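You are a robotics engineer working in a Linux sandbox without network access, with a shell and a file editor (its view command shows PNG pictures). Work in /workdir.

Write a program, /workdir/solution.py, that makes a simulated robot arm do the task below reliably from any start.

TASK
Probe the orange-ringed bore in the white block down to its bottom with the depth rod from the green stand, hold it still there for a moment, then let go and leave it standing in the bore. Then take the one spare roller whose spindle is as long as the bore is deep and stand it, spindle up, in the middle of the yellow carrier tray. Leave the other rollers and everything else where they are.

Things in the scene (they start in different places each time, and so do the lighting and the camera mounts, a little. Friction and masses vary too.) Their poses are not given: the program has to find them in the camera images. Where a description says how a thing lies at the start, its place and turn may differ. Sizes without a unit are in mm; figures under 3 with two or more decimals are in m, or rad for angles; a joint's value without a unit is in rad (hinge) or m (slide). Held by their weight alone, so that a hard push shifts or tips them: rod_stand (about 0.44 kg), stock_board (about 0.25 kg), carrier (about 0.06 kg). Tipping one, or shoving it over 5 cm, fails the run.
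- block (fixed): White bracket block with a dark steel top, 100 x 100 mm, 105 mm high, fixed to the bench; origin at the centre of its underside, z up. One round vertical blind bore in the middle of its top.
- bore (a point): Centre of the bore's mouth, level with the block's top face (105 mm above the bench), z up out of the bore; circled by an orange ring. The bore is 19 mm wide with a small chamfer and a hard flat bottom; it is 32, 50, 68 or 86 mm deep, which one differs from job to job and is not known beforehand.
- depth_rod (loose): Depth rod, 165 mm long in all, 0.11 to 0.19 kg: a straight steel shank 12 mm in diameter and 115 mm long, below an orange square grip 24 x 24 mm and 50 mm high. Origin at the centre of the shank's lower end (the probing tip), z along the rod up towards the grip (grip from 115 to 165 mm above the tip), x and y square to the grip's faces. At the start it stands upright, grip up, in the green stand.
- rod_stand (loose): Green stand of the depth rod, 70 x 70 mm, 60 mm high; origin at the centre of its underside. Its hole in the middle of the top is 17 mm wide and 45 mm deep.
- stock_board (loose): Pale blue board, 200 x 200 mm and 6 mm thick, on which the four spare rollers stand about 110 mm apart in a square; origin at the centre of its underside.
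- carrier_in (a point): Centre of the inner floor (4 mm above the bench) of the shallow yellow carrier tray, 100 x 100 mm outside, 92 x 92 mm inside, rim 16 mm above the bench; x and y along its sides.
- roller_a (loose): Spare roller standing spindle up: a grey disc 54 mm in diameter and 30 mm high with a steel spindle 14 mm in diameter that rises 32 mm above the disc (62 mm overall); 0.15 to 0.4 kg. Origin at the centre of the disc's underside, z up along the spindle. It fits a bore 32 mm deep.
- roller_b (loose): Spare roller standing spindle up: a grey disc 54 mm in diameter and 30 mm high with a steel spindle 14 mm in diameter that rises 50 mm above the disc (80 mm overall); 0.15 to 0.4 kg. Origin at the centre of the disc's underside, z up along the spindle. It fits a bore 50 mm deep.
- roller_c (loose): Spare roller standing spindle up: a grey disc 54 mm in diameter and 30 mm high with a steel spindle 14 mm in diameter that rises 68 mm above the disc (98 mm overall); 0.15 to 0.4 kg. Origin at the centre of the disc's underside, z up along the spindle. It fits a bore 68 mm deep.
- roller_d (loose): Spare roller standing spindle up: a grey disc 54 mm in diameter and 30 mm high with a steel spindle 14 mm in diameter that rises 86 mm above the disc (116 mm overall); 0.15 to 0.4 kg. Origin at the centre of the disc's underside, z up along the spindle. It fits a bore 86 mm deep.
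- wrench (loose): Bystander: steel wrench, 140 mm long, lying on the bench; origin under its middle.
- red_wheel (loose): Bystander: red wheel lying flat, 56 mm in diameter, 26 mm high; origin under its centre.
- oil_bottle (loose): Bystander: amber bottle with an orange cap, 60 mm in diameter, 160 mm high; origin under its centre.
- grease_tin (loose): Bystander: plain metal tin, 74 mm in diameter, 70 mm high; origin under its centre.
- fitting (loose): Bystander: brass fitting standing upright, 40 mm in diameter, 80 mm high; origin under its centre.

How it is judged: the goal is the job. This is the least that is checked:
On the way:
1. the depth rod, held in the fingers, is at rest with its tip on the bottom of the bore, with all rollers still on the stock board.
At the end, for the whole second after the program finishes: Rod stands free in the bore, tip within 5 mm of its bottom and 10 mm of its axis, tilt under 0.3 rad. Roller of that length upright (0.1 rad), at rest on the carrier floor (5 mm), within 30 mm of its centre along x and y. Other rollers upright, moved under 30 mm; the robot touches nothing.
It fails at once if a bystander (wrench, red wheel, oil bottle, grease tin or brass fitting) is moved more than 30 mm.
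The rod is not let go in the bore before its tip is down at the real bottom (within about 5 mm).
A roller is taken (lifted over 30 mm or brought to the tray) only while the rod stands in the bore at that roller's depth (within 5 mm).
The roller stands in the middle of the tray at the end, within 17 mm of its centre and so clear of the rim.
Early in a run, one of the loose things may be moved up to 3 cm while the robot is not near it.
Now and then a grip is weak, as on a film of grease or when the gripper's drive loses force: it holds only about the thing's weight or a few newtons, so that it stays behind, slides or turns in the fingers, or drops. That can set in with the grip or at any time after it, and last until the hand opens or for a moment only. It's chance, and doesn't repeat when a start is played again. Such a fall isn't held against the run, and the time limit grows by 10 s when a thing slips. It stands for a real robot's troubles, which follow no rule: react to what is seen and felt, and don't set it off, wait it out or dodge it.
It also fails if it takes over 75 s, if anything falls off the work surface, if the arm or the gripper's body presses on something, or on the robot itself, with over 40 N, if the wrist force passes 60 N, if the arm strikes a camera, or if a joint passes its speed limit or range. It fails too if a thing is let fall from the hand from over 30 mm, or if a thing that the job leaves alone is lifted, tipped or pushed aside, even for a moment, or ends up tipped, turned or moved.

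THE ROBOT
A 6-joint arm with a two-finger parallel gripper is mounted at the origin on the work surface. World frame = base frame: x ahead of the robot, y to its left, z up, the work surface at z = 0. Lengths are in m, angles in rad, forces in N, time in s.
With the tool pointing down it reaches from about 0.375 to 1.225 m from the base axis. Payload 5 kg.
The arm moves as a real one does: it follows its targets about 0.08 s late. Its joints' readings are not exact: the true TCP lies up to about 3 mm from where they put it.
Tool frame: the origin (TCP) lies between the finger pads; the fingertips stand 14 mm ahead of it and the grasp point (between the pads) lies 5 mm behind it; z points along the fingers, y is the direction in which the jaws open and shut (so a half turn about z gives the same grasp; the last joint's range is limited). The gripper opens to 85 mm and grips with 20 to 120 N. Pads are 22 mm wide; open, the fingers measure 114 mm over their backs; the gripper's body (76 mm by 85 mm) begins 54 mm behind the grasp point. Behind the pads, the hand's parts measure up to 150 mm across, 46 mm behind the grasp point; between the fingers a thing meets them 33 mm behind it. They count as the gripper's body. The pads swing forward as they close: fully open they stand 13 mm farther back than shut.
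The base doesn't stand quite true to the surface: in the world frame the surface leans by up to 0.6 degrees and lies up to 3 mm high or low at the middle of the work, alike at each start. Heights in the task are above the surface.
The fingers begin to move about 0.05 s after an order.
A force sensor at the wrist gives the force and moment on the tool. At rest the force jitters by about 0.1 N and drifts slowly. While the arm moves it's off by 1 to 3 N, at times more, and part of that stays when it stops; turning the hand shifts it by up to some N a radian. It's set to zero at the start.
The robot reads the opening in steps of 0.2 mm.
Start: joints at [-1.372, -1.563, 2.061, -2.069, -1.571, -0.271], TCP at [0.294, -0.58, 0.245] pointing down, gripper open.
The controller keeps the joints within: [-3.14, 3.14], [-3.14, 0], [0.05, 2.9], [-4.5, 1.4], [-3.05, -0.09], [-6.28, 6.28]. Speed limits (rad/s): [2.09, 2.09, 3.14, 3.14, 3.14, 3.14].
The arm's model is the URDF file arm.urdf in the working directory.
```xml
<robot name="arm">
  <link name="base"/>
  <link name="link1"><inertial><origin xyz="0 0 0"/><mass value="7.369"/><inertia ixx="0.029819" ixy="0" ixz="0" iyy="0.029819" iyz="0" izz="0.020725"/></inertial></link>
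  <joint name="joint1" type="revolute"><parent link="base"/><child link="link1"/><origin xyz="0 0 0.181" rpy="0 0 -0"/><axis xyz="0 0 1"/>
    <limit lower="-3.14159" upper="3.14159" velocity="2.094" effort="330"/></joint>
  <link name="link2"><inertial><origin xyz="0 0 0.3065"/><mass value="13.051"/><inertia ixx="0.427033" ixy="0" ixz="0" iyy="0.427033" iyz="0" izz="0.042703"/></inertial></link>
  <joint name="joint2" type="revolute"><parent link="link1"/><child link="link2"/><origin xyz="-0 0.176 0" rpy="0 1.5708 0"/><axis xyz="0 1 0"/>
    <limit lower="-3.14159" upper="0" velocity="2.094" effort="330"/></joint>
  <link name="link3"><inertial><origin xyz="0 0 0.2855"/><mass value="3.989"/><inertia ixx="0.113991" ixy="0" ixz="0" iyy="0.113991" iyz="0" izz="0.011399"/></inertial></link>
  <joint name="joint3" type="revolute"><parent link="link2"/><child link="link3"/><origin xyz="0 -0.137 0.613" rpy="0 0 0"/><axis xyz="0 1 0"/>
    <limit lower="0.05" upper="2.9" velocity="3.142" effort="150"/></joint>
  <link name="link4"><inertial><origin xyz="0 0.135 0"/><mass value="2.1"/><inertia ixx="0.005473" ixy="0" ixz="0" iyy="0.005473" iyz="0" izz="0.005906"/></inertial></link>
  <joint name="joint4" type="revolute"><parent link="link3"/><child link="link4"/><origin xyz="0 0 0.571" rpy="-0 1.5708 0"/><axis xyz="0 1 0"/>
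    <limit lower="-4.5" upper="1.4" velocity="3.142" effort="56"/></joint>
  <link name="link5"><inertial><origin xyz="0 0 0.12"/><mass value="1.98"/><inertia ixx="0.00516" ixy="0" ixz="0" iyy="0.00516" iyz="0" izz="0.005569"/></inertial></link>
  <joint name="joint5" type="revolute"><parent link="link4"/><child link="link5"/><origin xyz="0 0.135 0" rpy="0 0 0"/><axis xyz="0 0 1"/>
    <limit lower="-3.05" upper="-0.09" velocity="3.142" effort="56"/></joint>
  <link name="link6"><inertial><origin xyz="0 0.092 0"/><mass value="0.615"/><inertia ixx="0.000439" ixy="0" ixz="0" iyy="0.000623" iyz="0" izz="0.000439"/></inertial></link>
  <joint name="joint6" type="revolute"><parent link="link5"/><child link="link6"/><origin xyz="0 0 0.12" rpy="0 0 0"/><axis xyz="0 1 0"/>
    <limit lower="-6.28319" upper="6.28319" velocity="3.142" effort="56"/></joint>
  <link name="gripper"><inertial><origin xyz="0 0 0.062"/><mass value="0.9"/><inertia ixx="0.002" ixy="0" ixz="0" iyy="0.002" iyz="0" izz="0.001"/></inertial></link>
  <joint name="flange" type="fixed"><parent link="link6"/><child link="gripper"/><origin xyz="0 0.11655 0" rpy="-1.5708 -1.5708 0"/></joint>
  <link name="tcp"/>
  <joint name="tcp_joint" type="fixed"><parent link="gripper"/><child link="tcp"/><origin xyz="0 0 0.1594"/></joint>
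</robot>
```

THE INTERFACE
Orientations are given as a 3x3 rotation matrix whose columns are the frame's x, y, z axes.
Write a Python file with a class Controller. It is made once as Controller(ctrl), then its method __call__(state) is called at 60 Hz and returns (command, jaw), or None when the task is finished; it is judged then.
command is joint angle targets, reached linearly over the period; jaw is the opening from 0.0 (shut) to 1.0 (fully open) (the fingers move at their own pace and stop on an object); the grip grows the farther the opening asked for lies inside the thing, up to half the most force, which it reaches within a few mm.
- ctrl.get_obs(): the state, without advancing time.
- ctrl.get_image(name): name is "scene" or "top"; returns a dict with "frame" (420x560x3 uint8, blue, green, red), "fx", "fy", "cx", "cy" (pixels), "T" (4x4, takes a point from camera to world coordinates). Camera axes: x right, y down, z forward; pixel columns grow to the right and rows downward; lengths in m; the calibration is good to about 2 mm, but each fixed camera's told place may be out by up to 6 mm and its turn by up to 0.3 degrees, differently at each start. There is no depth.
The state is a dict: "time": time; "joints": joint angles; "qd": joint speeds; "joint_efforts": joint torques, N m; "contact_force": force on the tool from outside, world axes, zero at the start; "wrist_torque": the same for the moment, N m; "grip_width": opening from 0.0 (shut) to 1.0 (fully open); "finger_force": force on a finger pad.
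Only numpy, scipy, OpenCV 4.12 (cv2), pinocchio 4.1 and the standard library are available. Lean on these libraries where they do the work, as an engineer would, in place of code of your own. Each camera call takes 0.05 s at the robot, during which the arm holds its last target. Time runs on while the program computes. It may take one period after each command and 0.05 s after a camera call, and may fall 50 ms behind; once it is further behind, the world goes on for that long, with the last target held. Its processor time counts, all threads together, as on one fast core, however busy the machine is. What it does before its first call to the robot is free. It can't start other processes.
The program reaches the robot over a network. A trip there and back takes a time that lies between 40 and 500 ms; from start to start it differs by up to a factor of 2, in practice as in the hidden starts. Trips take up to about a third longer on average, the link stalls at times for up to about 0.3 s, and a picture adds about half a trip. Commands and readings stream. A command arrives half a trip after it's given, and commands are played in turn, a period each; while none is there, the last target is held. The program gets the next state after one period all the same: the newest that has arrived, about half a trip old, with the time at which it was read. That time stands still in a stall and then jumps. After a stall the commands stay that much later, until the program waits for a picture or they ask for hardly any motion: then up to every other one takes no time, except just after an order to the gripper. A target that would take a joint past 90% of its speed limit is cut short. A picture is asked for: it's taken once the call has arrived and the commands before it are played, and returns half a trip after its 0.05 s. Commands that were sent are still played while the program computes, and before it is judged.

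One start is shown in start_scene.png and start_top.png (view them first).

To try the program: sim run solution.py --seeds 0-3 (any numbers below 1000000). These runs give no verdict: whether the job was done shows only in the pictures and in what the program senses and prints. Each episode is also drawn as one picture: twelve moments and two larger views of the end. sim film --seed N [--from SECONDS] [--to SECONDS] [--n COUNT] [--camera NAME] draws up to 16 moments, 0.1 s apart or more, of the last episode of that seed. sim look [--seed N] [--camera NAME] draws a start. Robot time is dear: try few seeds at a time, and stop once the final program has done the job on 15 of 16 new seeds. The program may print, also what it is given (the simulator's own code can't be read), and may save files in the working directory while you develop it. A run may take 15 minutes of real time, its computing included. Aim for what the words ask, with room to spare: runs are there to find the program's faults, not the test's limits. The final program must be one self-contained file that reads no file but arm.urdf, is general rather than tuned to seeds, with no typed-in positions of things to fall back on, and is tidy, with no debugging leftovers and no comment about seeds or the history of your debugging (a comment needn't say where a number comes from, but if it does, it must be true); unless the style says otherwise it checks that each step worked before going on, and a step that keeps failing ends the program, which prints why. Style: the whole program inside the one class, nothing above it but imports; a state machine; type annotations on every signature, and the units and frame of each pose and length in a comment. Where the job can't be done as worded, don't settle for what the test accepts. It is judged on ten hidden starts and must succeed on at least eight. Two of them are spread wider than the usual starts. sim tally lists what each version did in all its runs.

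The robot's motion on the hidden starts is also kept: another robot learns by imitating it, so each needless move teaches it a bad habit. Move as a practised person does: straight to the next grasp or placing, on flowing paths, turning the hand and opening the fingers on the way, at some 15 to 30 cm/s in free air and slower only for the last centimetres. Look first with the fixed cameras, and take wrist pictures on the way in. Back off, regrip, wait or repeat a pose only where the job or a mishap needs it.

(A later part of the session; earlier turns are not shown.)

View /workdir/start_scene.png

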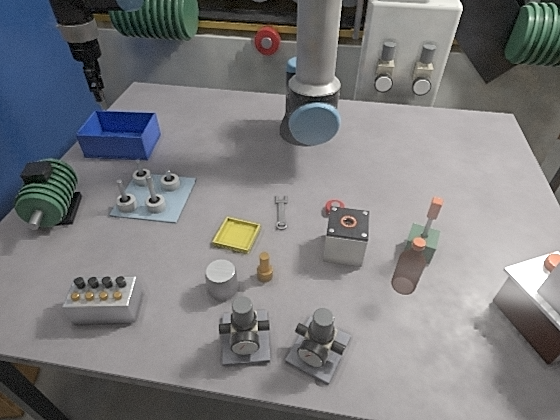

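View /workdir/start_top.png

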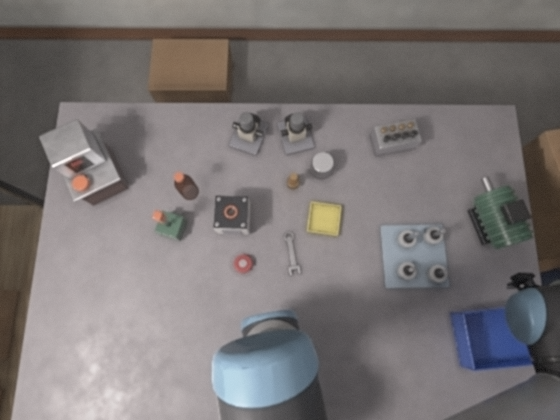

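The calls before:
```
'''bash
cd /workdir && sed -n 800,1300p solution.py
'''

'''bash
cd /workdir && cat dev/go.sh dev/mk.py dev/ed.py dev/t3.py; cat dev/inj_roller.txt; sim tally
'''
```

```text
        elif name == "green":
            excess = (green - np.maximum(red, blue)) / 0.08
        elif name == "yellow":
            excess = (np.minimum(green, red) - blue - 0.5 * abs(red - green)) / 0.2
        else:
            excess = (blue - red) / 0.08
        return np.clip(excess / (grey + 0.15), 0.0, 1.0)

    def _channels(self, colours: np.ndarray, name: str) -> np.ndarray:
        """Rows of blue, green, red reduced to what a fit compares: "all", "chroma" or "orange"."""
        blue, green, red = colours.T.astype(float)
        if name == "chroma":
            return np.column_stack([red - blue, green - (red + blue) / 2])
        if name == "orange":
            return np.maximum(np.minimum(red - green, 3 * (green - blue)), -0.02)[:, None]
        return colours.astype(float)

    def _plan(self, view: View, z: float, tint: str) -> np.ndarray:
        """A tint of the picture, redrawn as a plan of the plane at world z (m)."""
        corner = np.r_[self.PLAN_ORIGIN, z] - view.eye
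        cells = np.column_stack([[0, self.PLAN_CELL, 0], [self.PLAN_CELL, 0, 0], corner])
        plan = cv2.warpPerspective(view.image, view.matrix @ cells, self.PLAN_SHAPE[::-1],
                                   flags=cv2.INTER_LINEAR | cv2.WARP_INVERSE_MAP, borderValue=(1, 1, 1))
        return self._tint(plan, tint)

    def _annulus(self, inner: float, outer: float) -> np.ndarray:
        """Mask of the plan cells between two radii (m)."""
        count = int(outer / self.PLAN_CELL)
        steps = np.arange(-count, count + 1) * self.PLAN_CELL
        radii = np.hypot(steps[:, None], steps)
        return ((radii >= inner) & (radii <= outer)).astype(np.uint8)

    def _mean(self, plan: np.ndarray, inner: float, outer: float) -> np.ndarray:
        """Mean of a plan between two radii (m) around each cell."""
        mask = self._annulus(inner, outer).astype(np.float32)
        return cv2.filter2D(plan, -1, mask / mask.sum())

    def _around(self, point: np.ndarray, radius: float) -> np.ndarray:
        """Mask of the plan cells within radius (m) of a point (m, world frame)."""
        row, column = np.round((point[:2] - self.PLAN_ORIGIN) / self.PLAN_CELL).astype(int)
        mask = np.zeros(self.PLAN_SHAPE, np.float32)
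        return cv2.circle(mask, (int(column), int(row)), round(radius / self.PLAN_CELL), 1.0, -1)

    def _peak(self, score: np.ndarray, z: float) -> tuple[np.ndarray, float]:
        """Best point (m, world frame, at level z) of a plan of scores, and its score."""
        cell = np.unravel_index(np.argmax(score), score.shape)
        return np.r_[self.PLAN_ORIGIN + np.array(cell) * self.PLAN_CELL, z], float(score[cell])

    def _agreement(self, scores: list[np.ndarray]) -> np.ndarray:
        """Joint score of both cameras' plans, allowing for the errors in their calibration."""
        spread = [cv2.dilate(score, self._annulus(0.0, 0.012)) + 0.1 for score in scores]
        return cv2.blur(spread[0] * spread[1], (3, 3))

    def _ring_score(self, view: View) -> np.ndarray:
        warm, grey = (self._plan(view, self.bore[2], tint) for tint in ("warm", "grey"))
        ring = cv2.erode(warm, self._annulus(0.0145, 0.0175)) + self._mean(warm, 0.013, 0.019)
        ring -= 2 * cv2.dilate(warm, self._annulus(0.033, 0.036))
        hole = self._mean(grey, 0.013, 0.019) - self._mean(grey, 0.0, 0.009)
        return np.clip(ring / 0.4, 0, 1) * np.clip(hole / 0.15, 0, 1)

    def _rod_score(self, view: View) -> np.ndarray:
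        grip = self._plan(view, self.STAND_FLOOR + self.GRIP_CENTRE, "orange")
        return self._mean(grip, 0.0, 0.014) * self._mean(self._plan(view, 0.045, "green"), 0.012, 0.035)

    def _tray_score(self, view: View) -> np.ndarray:
        return self._mean(self._plan(view, self.TRAY_RIM / 2, "yellow"), 0.0, 0.058)

    def _hub_score(self, view: View, z: float) -> np.ndarray:
        """Score for a dark hub in a pale disc whose top face is at world z (m)."""
        grey = self._plan(view, z, "grey")
        return np.clip(self._mean(grey, 0.018, 0.026) - self._mean(grey, 0.0, 0.015), 0, 1)

    def _box(self, pose: pin.SE3, low: tuple[float, ...], high: tuple[float, ...]) -> np.ndarray:
        """Corners (m, world frame) of a box between two corners (m, frame of pose)."""
        corners = np.array([[x, y, z] for z in (low[2], high[2])
                            for y in (low[1], high[1]) for x in (low[0], high[0])])
        return corners @ pose.rotation.T + pose.translation

    def _prism(self, pose: pin.SE3, width: float, bottom: float, top: float) -> np.ndarray:
        """Corners (m, world frame) of a square prism on the z axis of a pose; the top four last."""
        return self._box(pose, (-width / 2, -width / 2, bottom), (width / 2, width / 2, top))

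    def _cylinder(self, pose: pin.SE3, radius: float, *levels: float) -> np.ndarray:
        """Points (m, world frame) on circles at levels (m) on the z axis of a pose."""
        rim = 1.013 * radius * np.exp(2j * np.pi * np.arange(16) / 16)
        points = np.column_stack([np.tile(rim.real, len(levels)), np.tile(rim.imag, len(levels)),
                                  np.repeat(levels, 16)])
        return points @ pose.rotation.T + pose.translation

    def _upright(self, point: np.ndarray, yaw: float = 0.0) -> pin.SE3:
        """Pose at a point (m, world frame), turned by yaw about the vertical."""
        return pin.SE3(pin.exp3(yaw * self.UP), np.asarray(point, float))

    def _fingers(self, tool: pin.SE3) -> list[np.ndarray]:
        """The pads, their backs and the knuckles (m, world frame) at the measured opening."""
        half = self._width() / 2
        tip = self.FINGERTIP - 0.013 * (max(half - 0.005, 0.0) / 0.0375) ** 2
        parts = [((-0.011, 0.0, -0.038), (0.011, 0.007, 0.0)),
                 ((-0.008, 0.007, -0.040), (0.008, 0.0135, -0.008)),
                 ((-0.012, 0.0, -0.055), (0.012, 0.026, -0.040))]  # m, from a pad's inner front edge
        return [self._box(tool, (low[0], side * (half + low[1]), tip + low[2]),
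                          (high[0], side * (half + high[1]), tip + high[2]))
                for low, high in parts for side in (-1, 1)]

    def _grip_parts(self, rod: pin.SE3) -> list[np.ndarray]:
        """Top face and body (m, world frame) of the grip of a rod at a pose."""
        grip = self._prism(rod, self.GRIP_WIDTH, self.SHANK_LENGTH, self.ROD_LENGTH)
        return [grip[4:], grip]

    def _roller_parts(self, top: np.ndarray) -> list[np.ndarray]:
        """Spindle foot, hub, top face and disc of a roller with its top face at a world point (m)."""
        pose = self._upright(top)
        return [self._cylinder(pose, self.SPINDLE_RADIUS, 0.0, self.DEPTHS[0]),
                self._cylinder(pose, self.HUB_RADIUS, 0.0), self._cylinder(pose, self.DISC_RADIUS, 0.0),
                self._cylinder(pose, self.DISC_RADIUS, -self.DISC_HEIGHT, 0.0)]

    def _fit(self, views: list[View], shape: Shape, guesses: list[np.ndarray], channels: str,
             region: list[np.ndarray] | None = None, margin: int = 3,
             backdrop: bool = False, stiffness: float = 0.0) -> tuple[np.ndarray, float]:
        """Fit a shape to pictures. The shape maps parameters to convex parts (m, world frame),
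        nearest first, each drawn in the one colour that suits it best, over a plain ground or, as a
        backdrop, the first picture. Pixels within margin of the region count (by default, of the guesses).
        A stiffness draws the parameters towards zero where the picture says little.
        Returns the parameters and the share of the pixels' variance that they explain."""
        bodies = region or [part for guess in guesses for part in shape(guess)]
        patches = []
        for view in views:
            mask = np.zeros(view.image.shape[:2], np.uint8)
            for body in bodies:
                cv2.fillConvexPoly(mask, cv2.convexHull(np.round(view.project(body)).astype(np.int32)), 1)
            mask = cv2.dilate(mask, cv2.getStructuringElement(cv2.MORPH_ELLIPSE, (2 * margin + 1,) * 2))
            pixels = cv2.findNonZero(mask)
            if pixels is None or len(pixels) < 20:
                return guesses[0], 0.0
            columns, rows = pixels[:, 0].T
            ground = np.ones((1, len(rows)))
            if backdrop:
                ground = np.vstack([ground, self.empty[view.name].image[rows, columns].T])
            colours = self._channels(view.image[rows, columns], channels)
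            patches.append((view, pixels[:, 0].astype(float), colours, ground))

        def residuals(step: np.ndarray, origin: np.ndarray) -> np.ndarray:
            parts, errors = shape(origin + step), [stiffness * (origin + step)]
            for view, pixels, colours, ground in patches:
                layers, bare = [], np.ones(len(pixels))
                for part in parts:
                    layers.append(bare * view.cover(part, pixels, 0.0 if channels == "all" else 1.2))
                    bare = bare - layers[-1]
                basis = np.vstack([*layers, bare * ground])
                paint = np.linalg.solve(basis @ basis.T + 1e-3 * np.eye(len(basis)), basis @ colours)
                errors.append((basis.T @ paint - colours).ravel())
            return np.concatenate(errors)

        no_step = np.zeros(len(guesses[0]))
        start = guesses[int(np.argmin([np.sum(residuals(no_step, guess) ** 2) for guess in guesses]))]
        result = least_squares(residuals, no_step, method="lm", ftol=1e-3, max_nfev=15, args=(start,))
        variance = sum(np.sum((colours - colours.mean(0)) ** 2) for _, _, colours, _ in patches)
        return start + result.x, 1 - 2 * result.cost / (variance + 1e-9)

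    # ------------------------------------------------------------------ vision: things

    def _fit_ring(self, view: View, near: np.ndarray) -> np.ndarray:
        """Centre of the ring (m, world frame) at the level of a point near it."""
        def shape(xy: np.ndarray) -> list[np.ndarray]:
            return [self._cylinder(self._upright([*xy, near[2]]), radius, 0.0) for radius in self.RING_RADII]

        return np.r_[self._fit([view], shape, [near[:2]], "chroma")[0], near[2]]

    def _fit_stand_yaw(self, view: View, near: np.ndarray) -> float:
        """Yaw of the stand, and so of the rod in it, whose base is near a point (m, world frame)."""
        def shape(place: np.ndarray) -> list[np.ndarray]:
            pose = self._upright([*place[:2], near[2]], place[2])
            stand = self._prism(pose, self.STAND_WIDTH, 0.0, self.STAND_HEIGHT)
            return [*self._grip_parts(self._raised(pose, self.STAND_FLOOR)), stand[4:], stand]

        guesses = [np.r_[near[:2], yaw] for yaw in np.arange(6) * np.pi / 12]
        return self._fit([view], shape, guesses, "chroma")[0][2]

    def _fit_standing_grip(self, view: View, near: np.ndarray, yaw: float) -> tuple[np.ndarray, float]:
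        """The point (m, world frame) on the stand's underside below the grip, and the fit's quality."""
        rod = self._upright(near + self.STAND_FLOOR * self.UP, yaw)
        grip = rod.act(self.GRIP_CENTRE * self.UP)
        offset, quality = self._fit_grip(view, rod, -0.027, 0.027, [])
        return near + view.locate(view.project(grip + offset), grip[2]) - grip, quality

    def _fit_tray(self, view: View, near: np.ndarray) -> tuple[np.ndarray, float]:
        """Centre of the tray's floor (m, world frame) and the fit's quality."""
        def shape(place: np.ndarray) -> list[np.ndarray]:
            pose = self._upright([*place[:2], near[2] - self.TRAY_FLOOR], place[2])
            return [self._prism(pose, self.TRAY_WIDTH, 0.0, self.TRAY_RIM)]

        guesses = [np.r_[near[:2], yaw] for yaw in np.arange(4) * np.pi / 8]
        place, quality = self._fit([view], shape, guesses, "chroma")
        return np.r_[place[:2], near[2]], quality

    def _fit_roller(self, view: View, guesses: list[np.ndarray],
                    in_front: list[np.ndarray]) -> tuple[np.ndarray, float]:
        """Centre of a disc's top face (m, world frame) and the quality of the best fit from guesses,
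        allowing for convex bodies (m, world frame) that may hide part of it."""
        def shape(xy: np.ndarray) -> list[np.ndarray]:
            return in_front + self._roller_parts(np.r_[xy, guesses[0][2]])

        best, best_quality = guesses[0], 0.0
        for index, guess in enumerate(guesses):
            if index == 0 or np.linalg.norm(guess - best) > 0.005:
                xy, quality = self._fit([view], shape, [guess[:2]], "all", shape(guess[:2])[-1:], margin=1)
                if quality > best_quality:
                    best, best_quality = np.r_[xy, guess[2]], quality
        return best, best_quality

    def _spindles_in_front(self, view: View, index: int) -> list[np.ndarray]:
        """Ends and shafts (m, world frame) of the spindles that are seen against a roller's disc."""
        disc, parts = self.rollers[index], []
        for top, length in zip(np.delete(self.rollers, index, axis=0), np.delete(self.spindles, index)):
            behind_end = view.locate(view.project(top + length * self.UP), disc[2])
            if self._gap(disc, top, behind_end) < self.DISC_RADIUS + 0.015:
                parts += [self._cylinder(self._upright(top), self.SPINDLE_RADIUS, *levels)
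                          for levels in ((length,), (0.0, length))]
        return parts

    def _fit_grip(self, view: View, rod: pin.SE3, low: float, high: float,
                  in_front: list[np.ndarray]) -> tuple[np.ndarray, float]:
        """Offset (m, world axes) of the orange grip from where a rod pose puts it, across the line
        of sight and along the rod, searched from low to high (m); and the fit's quality. Convex
        bodies (m, world frame) in front may hide part of the grip."""
        axis = rod.rotation[:, 2]
        across = np.cross(axis, view.eye - rod.translation)
        directions = np.array([across / np.linalg.norm(across), axis])
        ring = [self._cylinder(self._upright(self.bore), radius, 0.0) for radius in self.RING_RADII]

        def shape(offset: np.ndarray) -> list[np.ndarray]:
            return in_front + [part + offset @ directions for part in self._grip_parts(rod)] + ring

        guesses = [np.array([0.0, slide]) for slide in np.arange(low, high, 0.003)]
        region = [self._grip_parts(rod)[1] + guess @ directions for guess in guesses]
        offset, quality = self._fit([view], shape, guesses, "orange", region)
        return offset @ directions, quality

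    def _fit_held_grip(self, view: View, tool: pin.SE3) -> tuple[np.ndarray, float]:
        """Offset (m, world axes) of the grip from its place in the hand at a tool pose (m, world
        frame), and the fit's quality. Seen from aside, the nearer finger hides part of it."""
        aside = tool.rotation[:, 1] @ view.ray(view.project(tool.translation))
        in_front = self._fingers(tool)[int(aside < 0)::2] if abs(aside) > 0.15 else []
< truncated lines 244-248 >
...= (scene, top), self.BOARD_HEIGHT + self.DISC_HEIGHT
        self.bore[2] = self.BLOCK_HEIGHT
        for shift in self.shifts.values():
            shift[:] = 0.0
        hubs = [self._hub_score(view, disc_level) * self._mean(self._plan(view, 0.015, "blue"), 0.035, 0.05)
                for view in views]
        searches = [([self._ring_score(view) for view in views], self.BLOCK_HEIGHT, 1),
                    ([self._rod_score(view) for view in views], 0.0, 1),
                    ([self._tray_score(view) for view in views], self.TRAY_FLOOR, 1),
                    (hubs, disc_level, 4)]
        sightings = []  # per thing, its rough place in each camera (m, world frame)
        for scores, z, count in searches:
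            joint = self._agreement(scores)
            for _ in range(count):
                point, strength = self._peak(joint, z)
                if strength < 0.06:
                    return False
                sightings.append([self._peak(score * self._around(point, 0.022), z)[0] for score in scores])
                joint *= 1 - self._around(point, 0.055)
        rings = [self._fit_ring(view, near) for view, near in zip(views, sightings[0])]
        yaw = self._fit_stand_yaw(top, sightings[1][1])
        self.bore, discrepancy = rings[0], rings[1] - rings[0]
        self.stand, quality = self._fit_standing_grip(scene, sightings[1][0], yaw)
        if quality < 0.5 or np.linalg.norm(discrepancy) > 0.03:
            return False
        self.tray = sightings[2][1] - discrepancy
        self.rollers = np.array([self._fit_roller(scene, [in_top - discrepancy, in_scene], [])[0]
                                 for in_scene, in_top in sightings[3:]])
        self._vote_on_spindles(scene)
        self._move_camera(discrepancy / 2)
        self.shifts["top"] -= discrepancy / 2
        self.board = self.rollers.mean(0)
        self.rod = self._upright(self.stand + self.STAND_FLOOR * self.UP, yaw)
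        caps = [self._mean(self._plan(view, self.BOTTLE_HEIGHT - 0.008, "orange"), 0.0, 0.014)
                * self._mean(self._plan(view, 0.09, "warm"), 0.0, 0.022) for view in views]
        self.bottle = self._peak(self._agreement(caps) * (1 - self._around(self.stand, 0.05))
                                 * self._around((self.stand + self.bore) / 2, 0.3), self.BOTTLE_HEIGHT)[0]
        return True

    def _move_camera(self, step: np.ndarray) -> None:
        """Correct the scene camera's place by step (m, world frame); what it has seen moves along."""
        view = self.empty["scene"]
        points = [self.bore, self.stand, self.tray, *self.rollers]
        pixels = [view.project(point) for point in points]
        self.shifts["scene"] += step
        for point, pixel in zip(points, pixels):
            point[:] = view.locate(pixel, point[2])

    def _set_bore_level(self, z: float) -> None:
        """Move the mouth along the camera's line of sight to the world z (m) at which it was felt."""
        view = self.empty["scene"]
        self.bore = view.locate(view.project(self.bore), z)

    def _calibrate(self, view: View) -> None:
        """Correct the scene camera so that it sees the open fingers where the joints put them."""
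        tool = self._measured_pose()
        fingers = self._fingers(tool)
        sight = view.ray(view.project(tool.translation))
        across = self._across(view, tool.translation)
        directions = np.array([across, np.cross(across, sight)])

        def shape(offset: np.ndarray) -> list[np.ndarray]:
            return [part + offset @ directions for part in fingers]

        def darkness(offset: np.ndarray) -> float:
            inside = np.array([0.7 * part + 0.3 * part.mean(0) for part in shape(offset)[:4]])
            beyond = inside[:2, 4:] + 0.012 * tool.rotation[:, 2]
            return float(view.sample(beyond).mean() - 2 * view.sample(inside).mean())

        steps = np.arange(-0.012, 0.013, 0.003)
        rough = max((np.array([a, b]) for a in steps for b in steps), key=darkness)
        ends = [np.vstack([pad[4:], (pad[:4] + pad[4:]) / 2]) for pad in shape(rough)[:2]]
        offset, quality = self._fit([view], shape, [rough], "all", ends, 5, True)
        if quality > 0.6 and np.linalg.norm(offset) < 0.018:
            self._move_camera(-offset @ directions)
        else:
            print("The fingers were not seen clearly; keeping the camera's last calibration.")

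    def _refind_standing_rod(self, view: View) -> bool:
        """Update the rod in its stand. Untouched, it is upright but may have been moved with the
        stand; once it has slipped back in, it may lean."""
        grips = self._mean(self._plan(view, self.STAND_FLOOR + self.GRIP_CENTRE, "orange"), 0.0, 0.026)
        reach = 0.025 if self.rod_touched else 0.05
        near, strength = self._peak(grips * self._around(self.stand, reach), self.stand[2])
        yaw = np.arctan2(self.rod.rotation[1, 0], self.rod.rotation[0, 0])
        below, quality = self._fit_standing_grip(view, near, yaw)
        if strength < 0.2 or quality < 0.5 or np.linalg.norm(below - self.stand) > reach:
            return False
        if not self.rod_touched:
            self.stand = below
        lean = pin.exp3(np.cross(self.UP, below - self.stand) / self.GRIP_CENTRE)
        self.rod = pin.SE3(lean @ pin.exp3(yaw * self.UP), self.stand + self.STAND_FLOOR * self.UP)
        return True

    def _measure_held_rod(self, view: View) -> bool:
        """Update the rod's pose in the hand from its grip and its tip; False if it is not seen."""
        tool = self._measured_pose()
        rod = tool * self.held
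        offset, quality = self._fit_held_grip(view, tool)
        if quality < 0.5:
            return False
        slide = offset @ rod.rotation[:, 2]
        believed = self.rod_fell or slide < (-0.002 if self.slips else -0.005)
        slide = slide * rod.rotation[:, 2] * believed
        self._move_camera(slide - offset)  # what is not a slide in the fingers is the camera's error
        grip = rod.act(self.GRIP_CENTRE * self.UP) + slide

        def swung(angles: np.ndarray) -> pin.SE3:
            rotation = rod.rotation @ pin.exp3(np.r_[angles, 0.0])
            return pin.SE3(rotation, grip - self.GRIP_CENTRE * rotation[:, 2])

        def shape(angles: np.ndarray) -> list[np.ndarray]:
            return [self._cylinder(swung(angles), self.SHANK_RADIUS, *levels)
                    for levels in ((0.001, 0.025), (0.001, self.SHANK_LENGTH))]

        guesses = [np.array([0.0, swing]) for swing in np.arange(-0.15, 0.16, 0.05)]
        end = [self._cylinder(swung(np.zeros(2)), self.SHANK_RADIUS, -0.008, 0.055)]
        angles, _ = self._fit([view], shape, guesses, "all", end, 4, backdrop=True, stiffness=4.0)
        seen = swung(angles)
        if np.linalg.norm(angles) < 0.03:
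            seen.rotation = rod.rotation
        self.held = tool.inverse() * seen
        return True

    def _rod_stands(self, view: View) -> bool:
        """Whether the rod's grip is seen where it can be if the rod stands on the bore's bottom."""
        z = self.bore[2] - self.depth + self.GRIP_CENTRE
        score = self._mean(self._plan(view, z, "orange"), 0.0, 0.014)
        return self._peak(score * self._around(self.bore, 0.04), z)[1] > 0.4

    def _new_orange(self, view: View) -> np.ndarray:
        """Centres (pixels) of the orange patches in a picture that may be the rod's grip."""
        before = self._tint(self.empty[view.name].image, "orange")
        start = view.project(self.stand + (self.STAND_FLOOR + self.GRIP_CENTRE) * self.UP)
        cv2.circle(before, (round(start[0]), round(start[1])), 18, 0.0, -1)
        mask = (self._tint(view.image, "orange") - before > 0.35).astype(np.uint8)
        _, _, statistics, centres = cv2.connectedComponentsWithStats(mask)
        return centres[1:][statistics[1:, cv2.CC_STAT_AREA] >= 20]

    def _locate_loose_grip(self, scene: View, top: View) -> np.ndarray | None:
        """Centre of the grip (m, world frame) near where the rod was last, if it can be seen.
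        If only the top camera sees it, it is taken to lie on the bench behind something."""
        paired, single = [], []
        for pixel in self._new_orange(top):
            single.append(top.locate(pixel, self.GRIP_WIDTH / 2))
            for other in self._new_orange(scene):
                rays = np.column_stack([top.ray(pixel), -scene.ray(other)])
                ranges, misfit = np.linalg.lstsq(rays, scene.eye - top.eye, rcond=None)[:2]
                point = top.eye + ranges[0] * rays[:, 0]
                if misfit[0] < 0.012 ** 2 and -0.01 < point[2] < 0.27:
                    paired.append(point)
        for points in (paired, single):
            points = [point for point in points if self._distance(point, self.bottle) > 0.04]
            distances = [self._distance(point, self.rod.translation) for point in points]
            if points and min(distances) < 0.35:
                return points[int(np.argmin(distances))]
        return None

    def _rod_pose(self, grip: np.ndarray, axis: np.ndarray) -> pin.SE3:
        """Rod pose from its grip's centre (m) and the direction from tip to grip (world frame).
        A lying rod rests on a face of the grip; a standing one keeps its last yaw."""
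        axis = axis / np.linalg.norm(axis)
        side = self.rod.rotation[:, 1] if axis[2] > 0.9 else np.cross(self.UP, axis)
        front = np.cross(side, axis) / np.linalg.norm(np.cross(side, axis))
        return pin.SE3(np.column_stack([front, np.cross(axis, front), axis]), grip - self.GRIP_CENTRE * axis)

    def _find_loose_rod(self, scene: View, top: View) -> bool:
        """Update the pose of a fallen rod, whether it is in a hole, stands, leans or lies."""
        self.shifts["top"] += self.bore - self._fit_ring(self.empty["top"], self.bore)
        grip = self._locate_loose_grip(scene, top)
        if grip is None:
            return False
        for mouth in (self.bore, self.stand + self.STAND_HEIGHT * self.UP):
            if self._distance(grip, mouth) < 0.035 and 0.045 < (grip - mouth)[2] < 0.125:
                self.rod = self._rod_pose(grip, grip - mouth + 0.016 * self.UP)
                return True
        lying = grip[2] < 1.5 * self.GRIP_WIDTH
        if lying:
            grip = top.locate(top.project(grip), self.GRIP_WIDTH / 2)
        views = [top] if lying else [scene, top]  # the scene camera may not see the bench there

        def shank_evidence(axis: np.ndarray) -> float:
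            line, total = grip - np.linspace(0.035, 0.135, 20)[:, None] * axis, 0.0
            for view in (scene, top):
                side = np.cross(axis, grip - view.eye)
                strip = line[:, None] + np.outer([-0.013, 0.0, 0.013], side / np.linalg.norm(side))
                change = view.sample(strip) - self.empty[view.name].sample(strip)
                total += np.sqrt(np.linalg.norm(change[:, [0, 2]] - change[:, [1]], axis=2).min(1)).mean()
            return float(total)

        def pose(swing: np.ndarray) -> pin.SE3:
            return self._rod_pose(grip, rough.rotation @ [0.0 if lying else swing[0], swing[1], 1.0])

        def shape(swing: np.ndarray) -> list[np.ndarray]:
            rod = pose(swing)
            return [self._grip_parts(rod)[1], self._cylinder(rod, self.SHANK_RADIUS, 0.0, self.SHANK_LENGTH)]

        axes = [pin.exp3(turn * self.UP) @ [np.sin(tilt), 0.0, np.cos(tilt)]
                for tilt in ([1.54] if lying else np.linspace(0.0, 1.54, 13))
                for turn in np.arange(0.0, 2 * np.pi, 0.06) if np.cos(tilt) * self.GRIP_CENTRE < grip[2] + 0.01]
        rough = self._rod_pose(grip, max(axes, key=shank_evidence))
        swing, quality = self._fit(views, shape, [np.zeros(2)], "all", backdrop=True, stiffness=1.0)
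        self.rod = pose(swing)
        return quality > 0.3

    def _vote_on_spindles(self, view: View) -> None:
        """Add a picture's evidence on where each spindle ends, and share out the four lengths.

        A spindle may be as grey as the bench, but its end glints and makes a cross edge. No such
        glint lies lower down, and above the end there are neither sides nor a differing colour."""
        for index, top in enumerate(self.rollers):
            across = self._across(view, top)
            rows, columns = np.arange(116) * 0.001, np.arange(-13, 14) * 0.001  # m, up and across
            strip = view.sample(top + rows[:, None, None] * self.UP + columns[:, None] * across)
            grey, smooth = strip.mean(2), cv2.blur(strip, (3, 5))
            glint = cv2.GaussianBlur(grey, (0, 0), 1.0) - cv2.GaussianBlur(grey, (0, 0), 3.0, sigmaY=4.0)
            glint = np.maximum(glint[:, 8:19].max(1), 0.0)
            cross_edge = abs(np.gradient(cv2.blur(grey, (3, 1)), axis=0))[:, 10:17].mean(1)
            slope = cv2.blur(abs(np.gradient(cv2.blur(grey, (1, 5)), axis=1)), (3, 1))
            sides = np.minimum(slope[:, 4:9].max(1), slope[:, 18:23].max(1))
            differs = np.linalg.norm(smooth[:, 8:19, None] - smooth[:, None, [1, -2]], axis=3).min(2).mean(1)
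            for option, end in enumerate(np.round(self.DEPTHS * 1000).astype(int)):
                self.spindle_votes[index, option] += (
                    1.3 * np.log(glint[end - 6:end + 3].max() + 0.02)
                    + 1.0 * np.log(cross_edge[end - 7:end + 8].max() + 0.005)
                    - 0.8 * np.log(glint[20:end - 9].max() + 0.02)
                    - 0.6 * np.log(sides[end + 9:end + 22].mean() + 0.004)
                    - 0.6 * np.log(differs[end + 10:end + 24].mean() + 0.02))
        self.spindles = self.DEPTHS[linear_sum_assignment(self.spindle_votes, maximize=True)[1]]

    def _recheck_stock(self, view: View) -> None:
        """Look at the rollers and the tray again, since one of them may have been moved."""
        if all([self._refind_roller(view, index, 0.04) for index in range(4)]):
            self._vote_on_spindles(view)
        self._refind_tray(view)

    def _refind_tray(self, view: View) -> None:
        near, strength = self._peak(self._tray_score(view) * self._around(self.tray, 0.05), self.tray[2])
        tray, quality = self._fit_tray(view, near)
        if strength > 0.3 and quality > 0.6:
            self.tray = tray

    def _refind_roller(self, view: View, index: int, radius: float) -> bool:
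        """Update a roller that stands within radius (m) of its last known place."""
        last = self.rollers[index]
        score = self._hub_score(view, last[2]) * self._around(last, radius)
        for other in [*np.delete(self.rollers, index, axis=0), view.locate(view.project(self.bore), last[2])]:
            score *= 1 - self._around(other, 0.04)
        near, strength = self._peak(score, last[2])
        top, quality = self._fit_roller(view, [last, near], self._spindles_in_front(view, index))
        if strength < 0.1 or quality < 0.4:
            return False
        self.rollers[index] = top
        return True
```

```text
python3 dev/mk.py $3; sim run dev/logged.py --seeds $1 | grep -v -e printed | sed 's#/workdir/data/run_[0-9]*\([0-9]\{4\}\).pkl#[\1]#; s/(forces smoothed.*limit)//'; python3 dev/view.py $2; python3 dev/stats.py $2
import sys
s=open('solution.py').read()
s+='''

import pickle as _pk, time as _tm
_Base=Controller
class Controller(_Base):
    def __init__(s,ctrl):
        super().__init__(ctrl); s.log=[]; s.shots=[]; s.last=None; s.fits=[]; s.t0=0
    def _look(s,name):
        shot=s.ctrl.get_image(name); s._read(s.ctrl.get_obs())
        s.shots.append(dict(name=name,shot=shot,state=s.state,reading=s.reading,vars=_pk.dumps({k:getattr(s,k) for k in 'shifts bore stand tray rollers rod held target bottle depth chosen spindles board rod_touched slips'.split()})))
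        return s.View(name,shot,s.shifts[name])
    def _fit(s,views,shape,*a,**k):
        r=super()._fit(views,shape,*a,**k)
        for v in views: s.fits.append((len(s.shots)-1,shape.__qualname__.split('.')[1],v.name,[v.project(p) for p in shape(r[0])],r[0],r[1]))
        return r
    def __call__(s,st):
        try:
            r=super().__call__(st)
            r=s.inject(r)
        except Exception:
            import traceback; traceback.print_exc(); r=None
        if s.state!=s.last: s.last=s.state; s.trace=getattr(s,'trace','')+f"{s.state}@{s.reading['time']:.1f} "
        s.log.append((s.state,s.reading,s.target.homogeneous,s._measured_pose().homogeneous,s.opening,s.held.homogeneous))
        if r is None:
            print(s.trace); n=f'/workdir/data/run_{_tm.time_ns()}.pkl'; print(n)
            _pk.dump(dict(log=s.log,shots=s.shots,fits=s.fits),open(n,'wb'))
        return r
    def inject(s,r):
'''+(open(sys.argv[1]).read() if len(sys.argv)>1 else '        return r\n')
open('dev/logged.py','w').write(s)
import re
def method(src,name,new):
    m=re.search(r'^    def '+name+r'\(.*?(?=^    def |^    # -----|\Z)',src,re.S|re.M); assert m,name
    return src[:m.start()]+(new.strip('\n')+'\n\n' if new else '')+src[m.end():]
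def rep(src,a,b):
    assert src.count(a)==1,(src.count(a),a); return src.replace(a,b)
import sys,pickle,glob,time; sys.path[:0]=['.','dev']
import numpy as np,cv2
from solution import Controller
from labels import LAB
np.set_printoptions(precision=3,suppress=True,linewidth=200)
L=pickle.load(open('data/looks.pkl','rb'))
class Fake:
    def get_image(s,n): return s.d[n]
    def get_obs(s): return {}
crops=[]; rows=[]
import itertools
for s,d in L.items():
    k=Fake();k.d=d;c=Controller(k); t=time.process_time()
    st=[];o=c._fit_roller
    def spy(*a,**kw):
        r=o(*a,**kw);st.append(r);return r
    c._fit_roller=spy
    c.empty={n:c._look(n) for n in c.shifts}; ok=c._find_things(*c.empty.values()); t=time.process_time()-t
    if not ok: print('FAIL',s); crops.append(crops[-1]); continue
    sc=sorted(sum(c.spindle_votes[i,p[i]] for i in range(4)) for p in itertools.permutations(range(4)))
    t0=c.tray.copy(); v=c.empty['scene']; c._refind_tray(v)
    r0=c.rollers.copy(); rf=all([c._refind_roller(v,i,.04) for i in range(4)]); dy=np.abs(r0-c.rollers).max()*1e3
    lab=[int(np.argmin(abs(c.DEPTHS-l))) for l in c.spindles[np.argsort(v.project(c.rollers)[:,0])]]
    off,q=c._fit_grip(v,c.rod,-.012,.012,[])
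    rows.append([s,ok,t,min(x[1] for x in st[4:]),rf,dy,sc[-1]-sc[-2],np.linalg.norm(t0-c.tray)*1e3,np.linalg.norm(off)*1e3,q,*c.bottle[:2],lab==LAB.get(s,lab)])
    uv=np.round(v.project(c.rollers.mean(0)+[0,0,.03])); im=cv2.resize(cv2.getRectSubPix(d['scene']['frame'],(81,81),tuple(uv)),None,fx=3,fy=3,interpolation=cv2.INTER_CUBIC)
    for r,l in zip(c.rollers,c.spindles):
        for p in (r,r+[0,0,l]): cv2.circle(im,tuple(np.round((v.project(p)-uv+40.5)*3-.5).astype(int)),1,(0,0,255),-1)
    cv2.putText(im,str(s),(3,15),0,.5,(0,255,255)); crops.append(im)
R=np.array(rows,float)
for j,n in enumerate('ok t qroller refound rshift margin tray gripoff qgrip bx by lab'.split(),1):
    o=np.argsort(R[:,j]); print(n,R[o[:5],j],R[o[:5],0].astype(int),np.median(R[:,j]).round(3),R[o[-5:],j],R[o[-5:],0].astype(int))
cv2.imwrite('pics/t.png',np.vstack([np.hstack(crops[i:i+8]) for i in range(60,124,8)]))
        if r is not None and s.state=='carry_roller' and not getattr(s,'dropped',0):
            p=s.target.translation
            if s._distance(p,s.rollers[s.chosen])>0.45*s._distance(s.tray,s.rollers[s.chosen]): s.dropped=1; s.cnt=8
        if r is not None and getattr(s,'cnt',0)>0: s.cnt-=1; r=(r[0],0.25)
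        return r
version 1, dev/capture.py: 4 runs, on seeds 0-3; peak wrist force 0 N, highest fall 0 mm, largest shift of a thing to be left alone 0 mm
version 2, dev/explore.py: 2 runs, on seeds 2-3; peak wrist force 16 N, highest fall 0 mm, largest shift of a thing to be left alone 2 mm
version 3, dev/logged.py: 2 runs, on seeds 2-3; peak wrist force 30 N, highest fall 0 mm, largest shift of a thing to be left alone 1 mm
version 4, dev/logged.py: 6 runs, on seeds 10-15; peak wrist force 33 N, highest fall 0 mm, largest shift of a thing to be left alone 4 mm
version 5, dev/logged.py: 4 runs, on seeds 10,15-17; peak wrist force 27 N, highest fall 0 mm, largest shift of a thing to be left alone 2 mm
version 6, dev/logged.py: 3 runs, on seeds 20-22; peak wrist force 68 N, highest fall 126 mm, largest shift of a thing to be left alone 5 mm
version 7, dev/logged.py: 8 runs, on seeds 30-37; peak wrist force 32 N, highest fall 0 mm, largest shift of a thing to be left alone 4 mm
version 8, dev/logged.py: 2 runs, on seeds 33,36; peak wrist force 17 N, highest fall 92 mm, largest shift of a thing to be left alone 0 mm
version 9, dev/logged.py: 1 runs, on seeds 20; peak wrist force 3 N, highest fall 114 mm, largest shift of a thing to be left alone 0 mm
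The program as it stands hasn't run.
```

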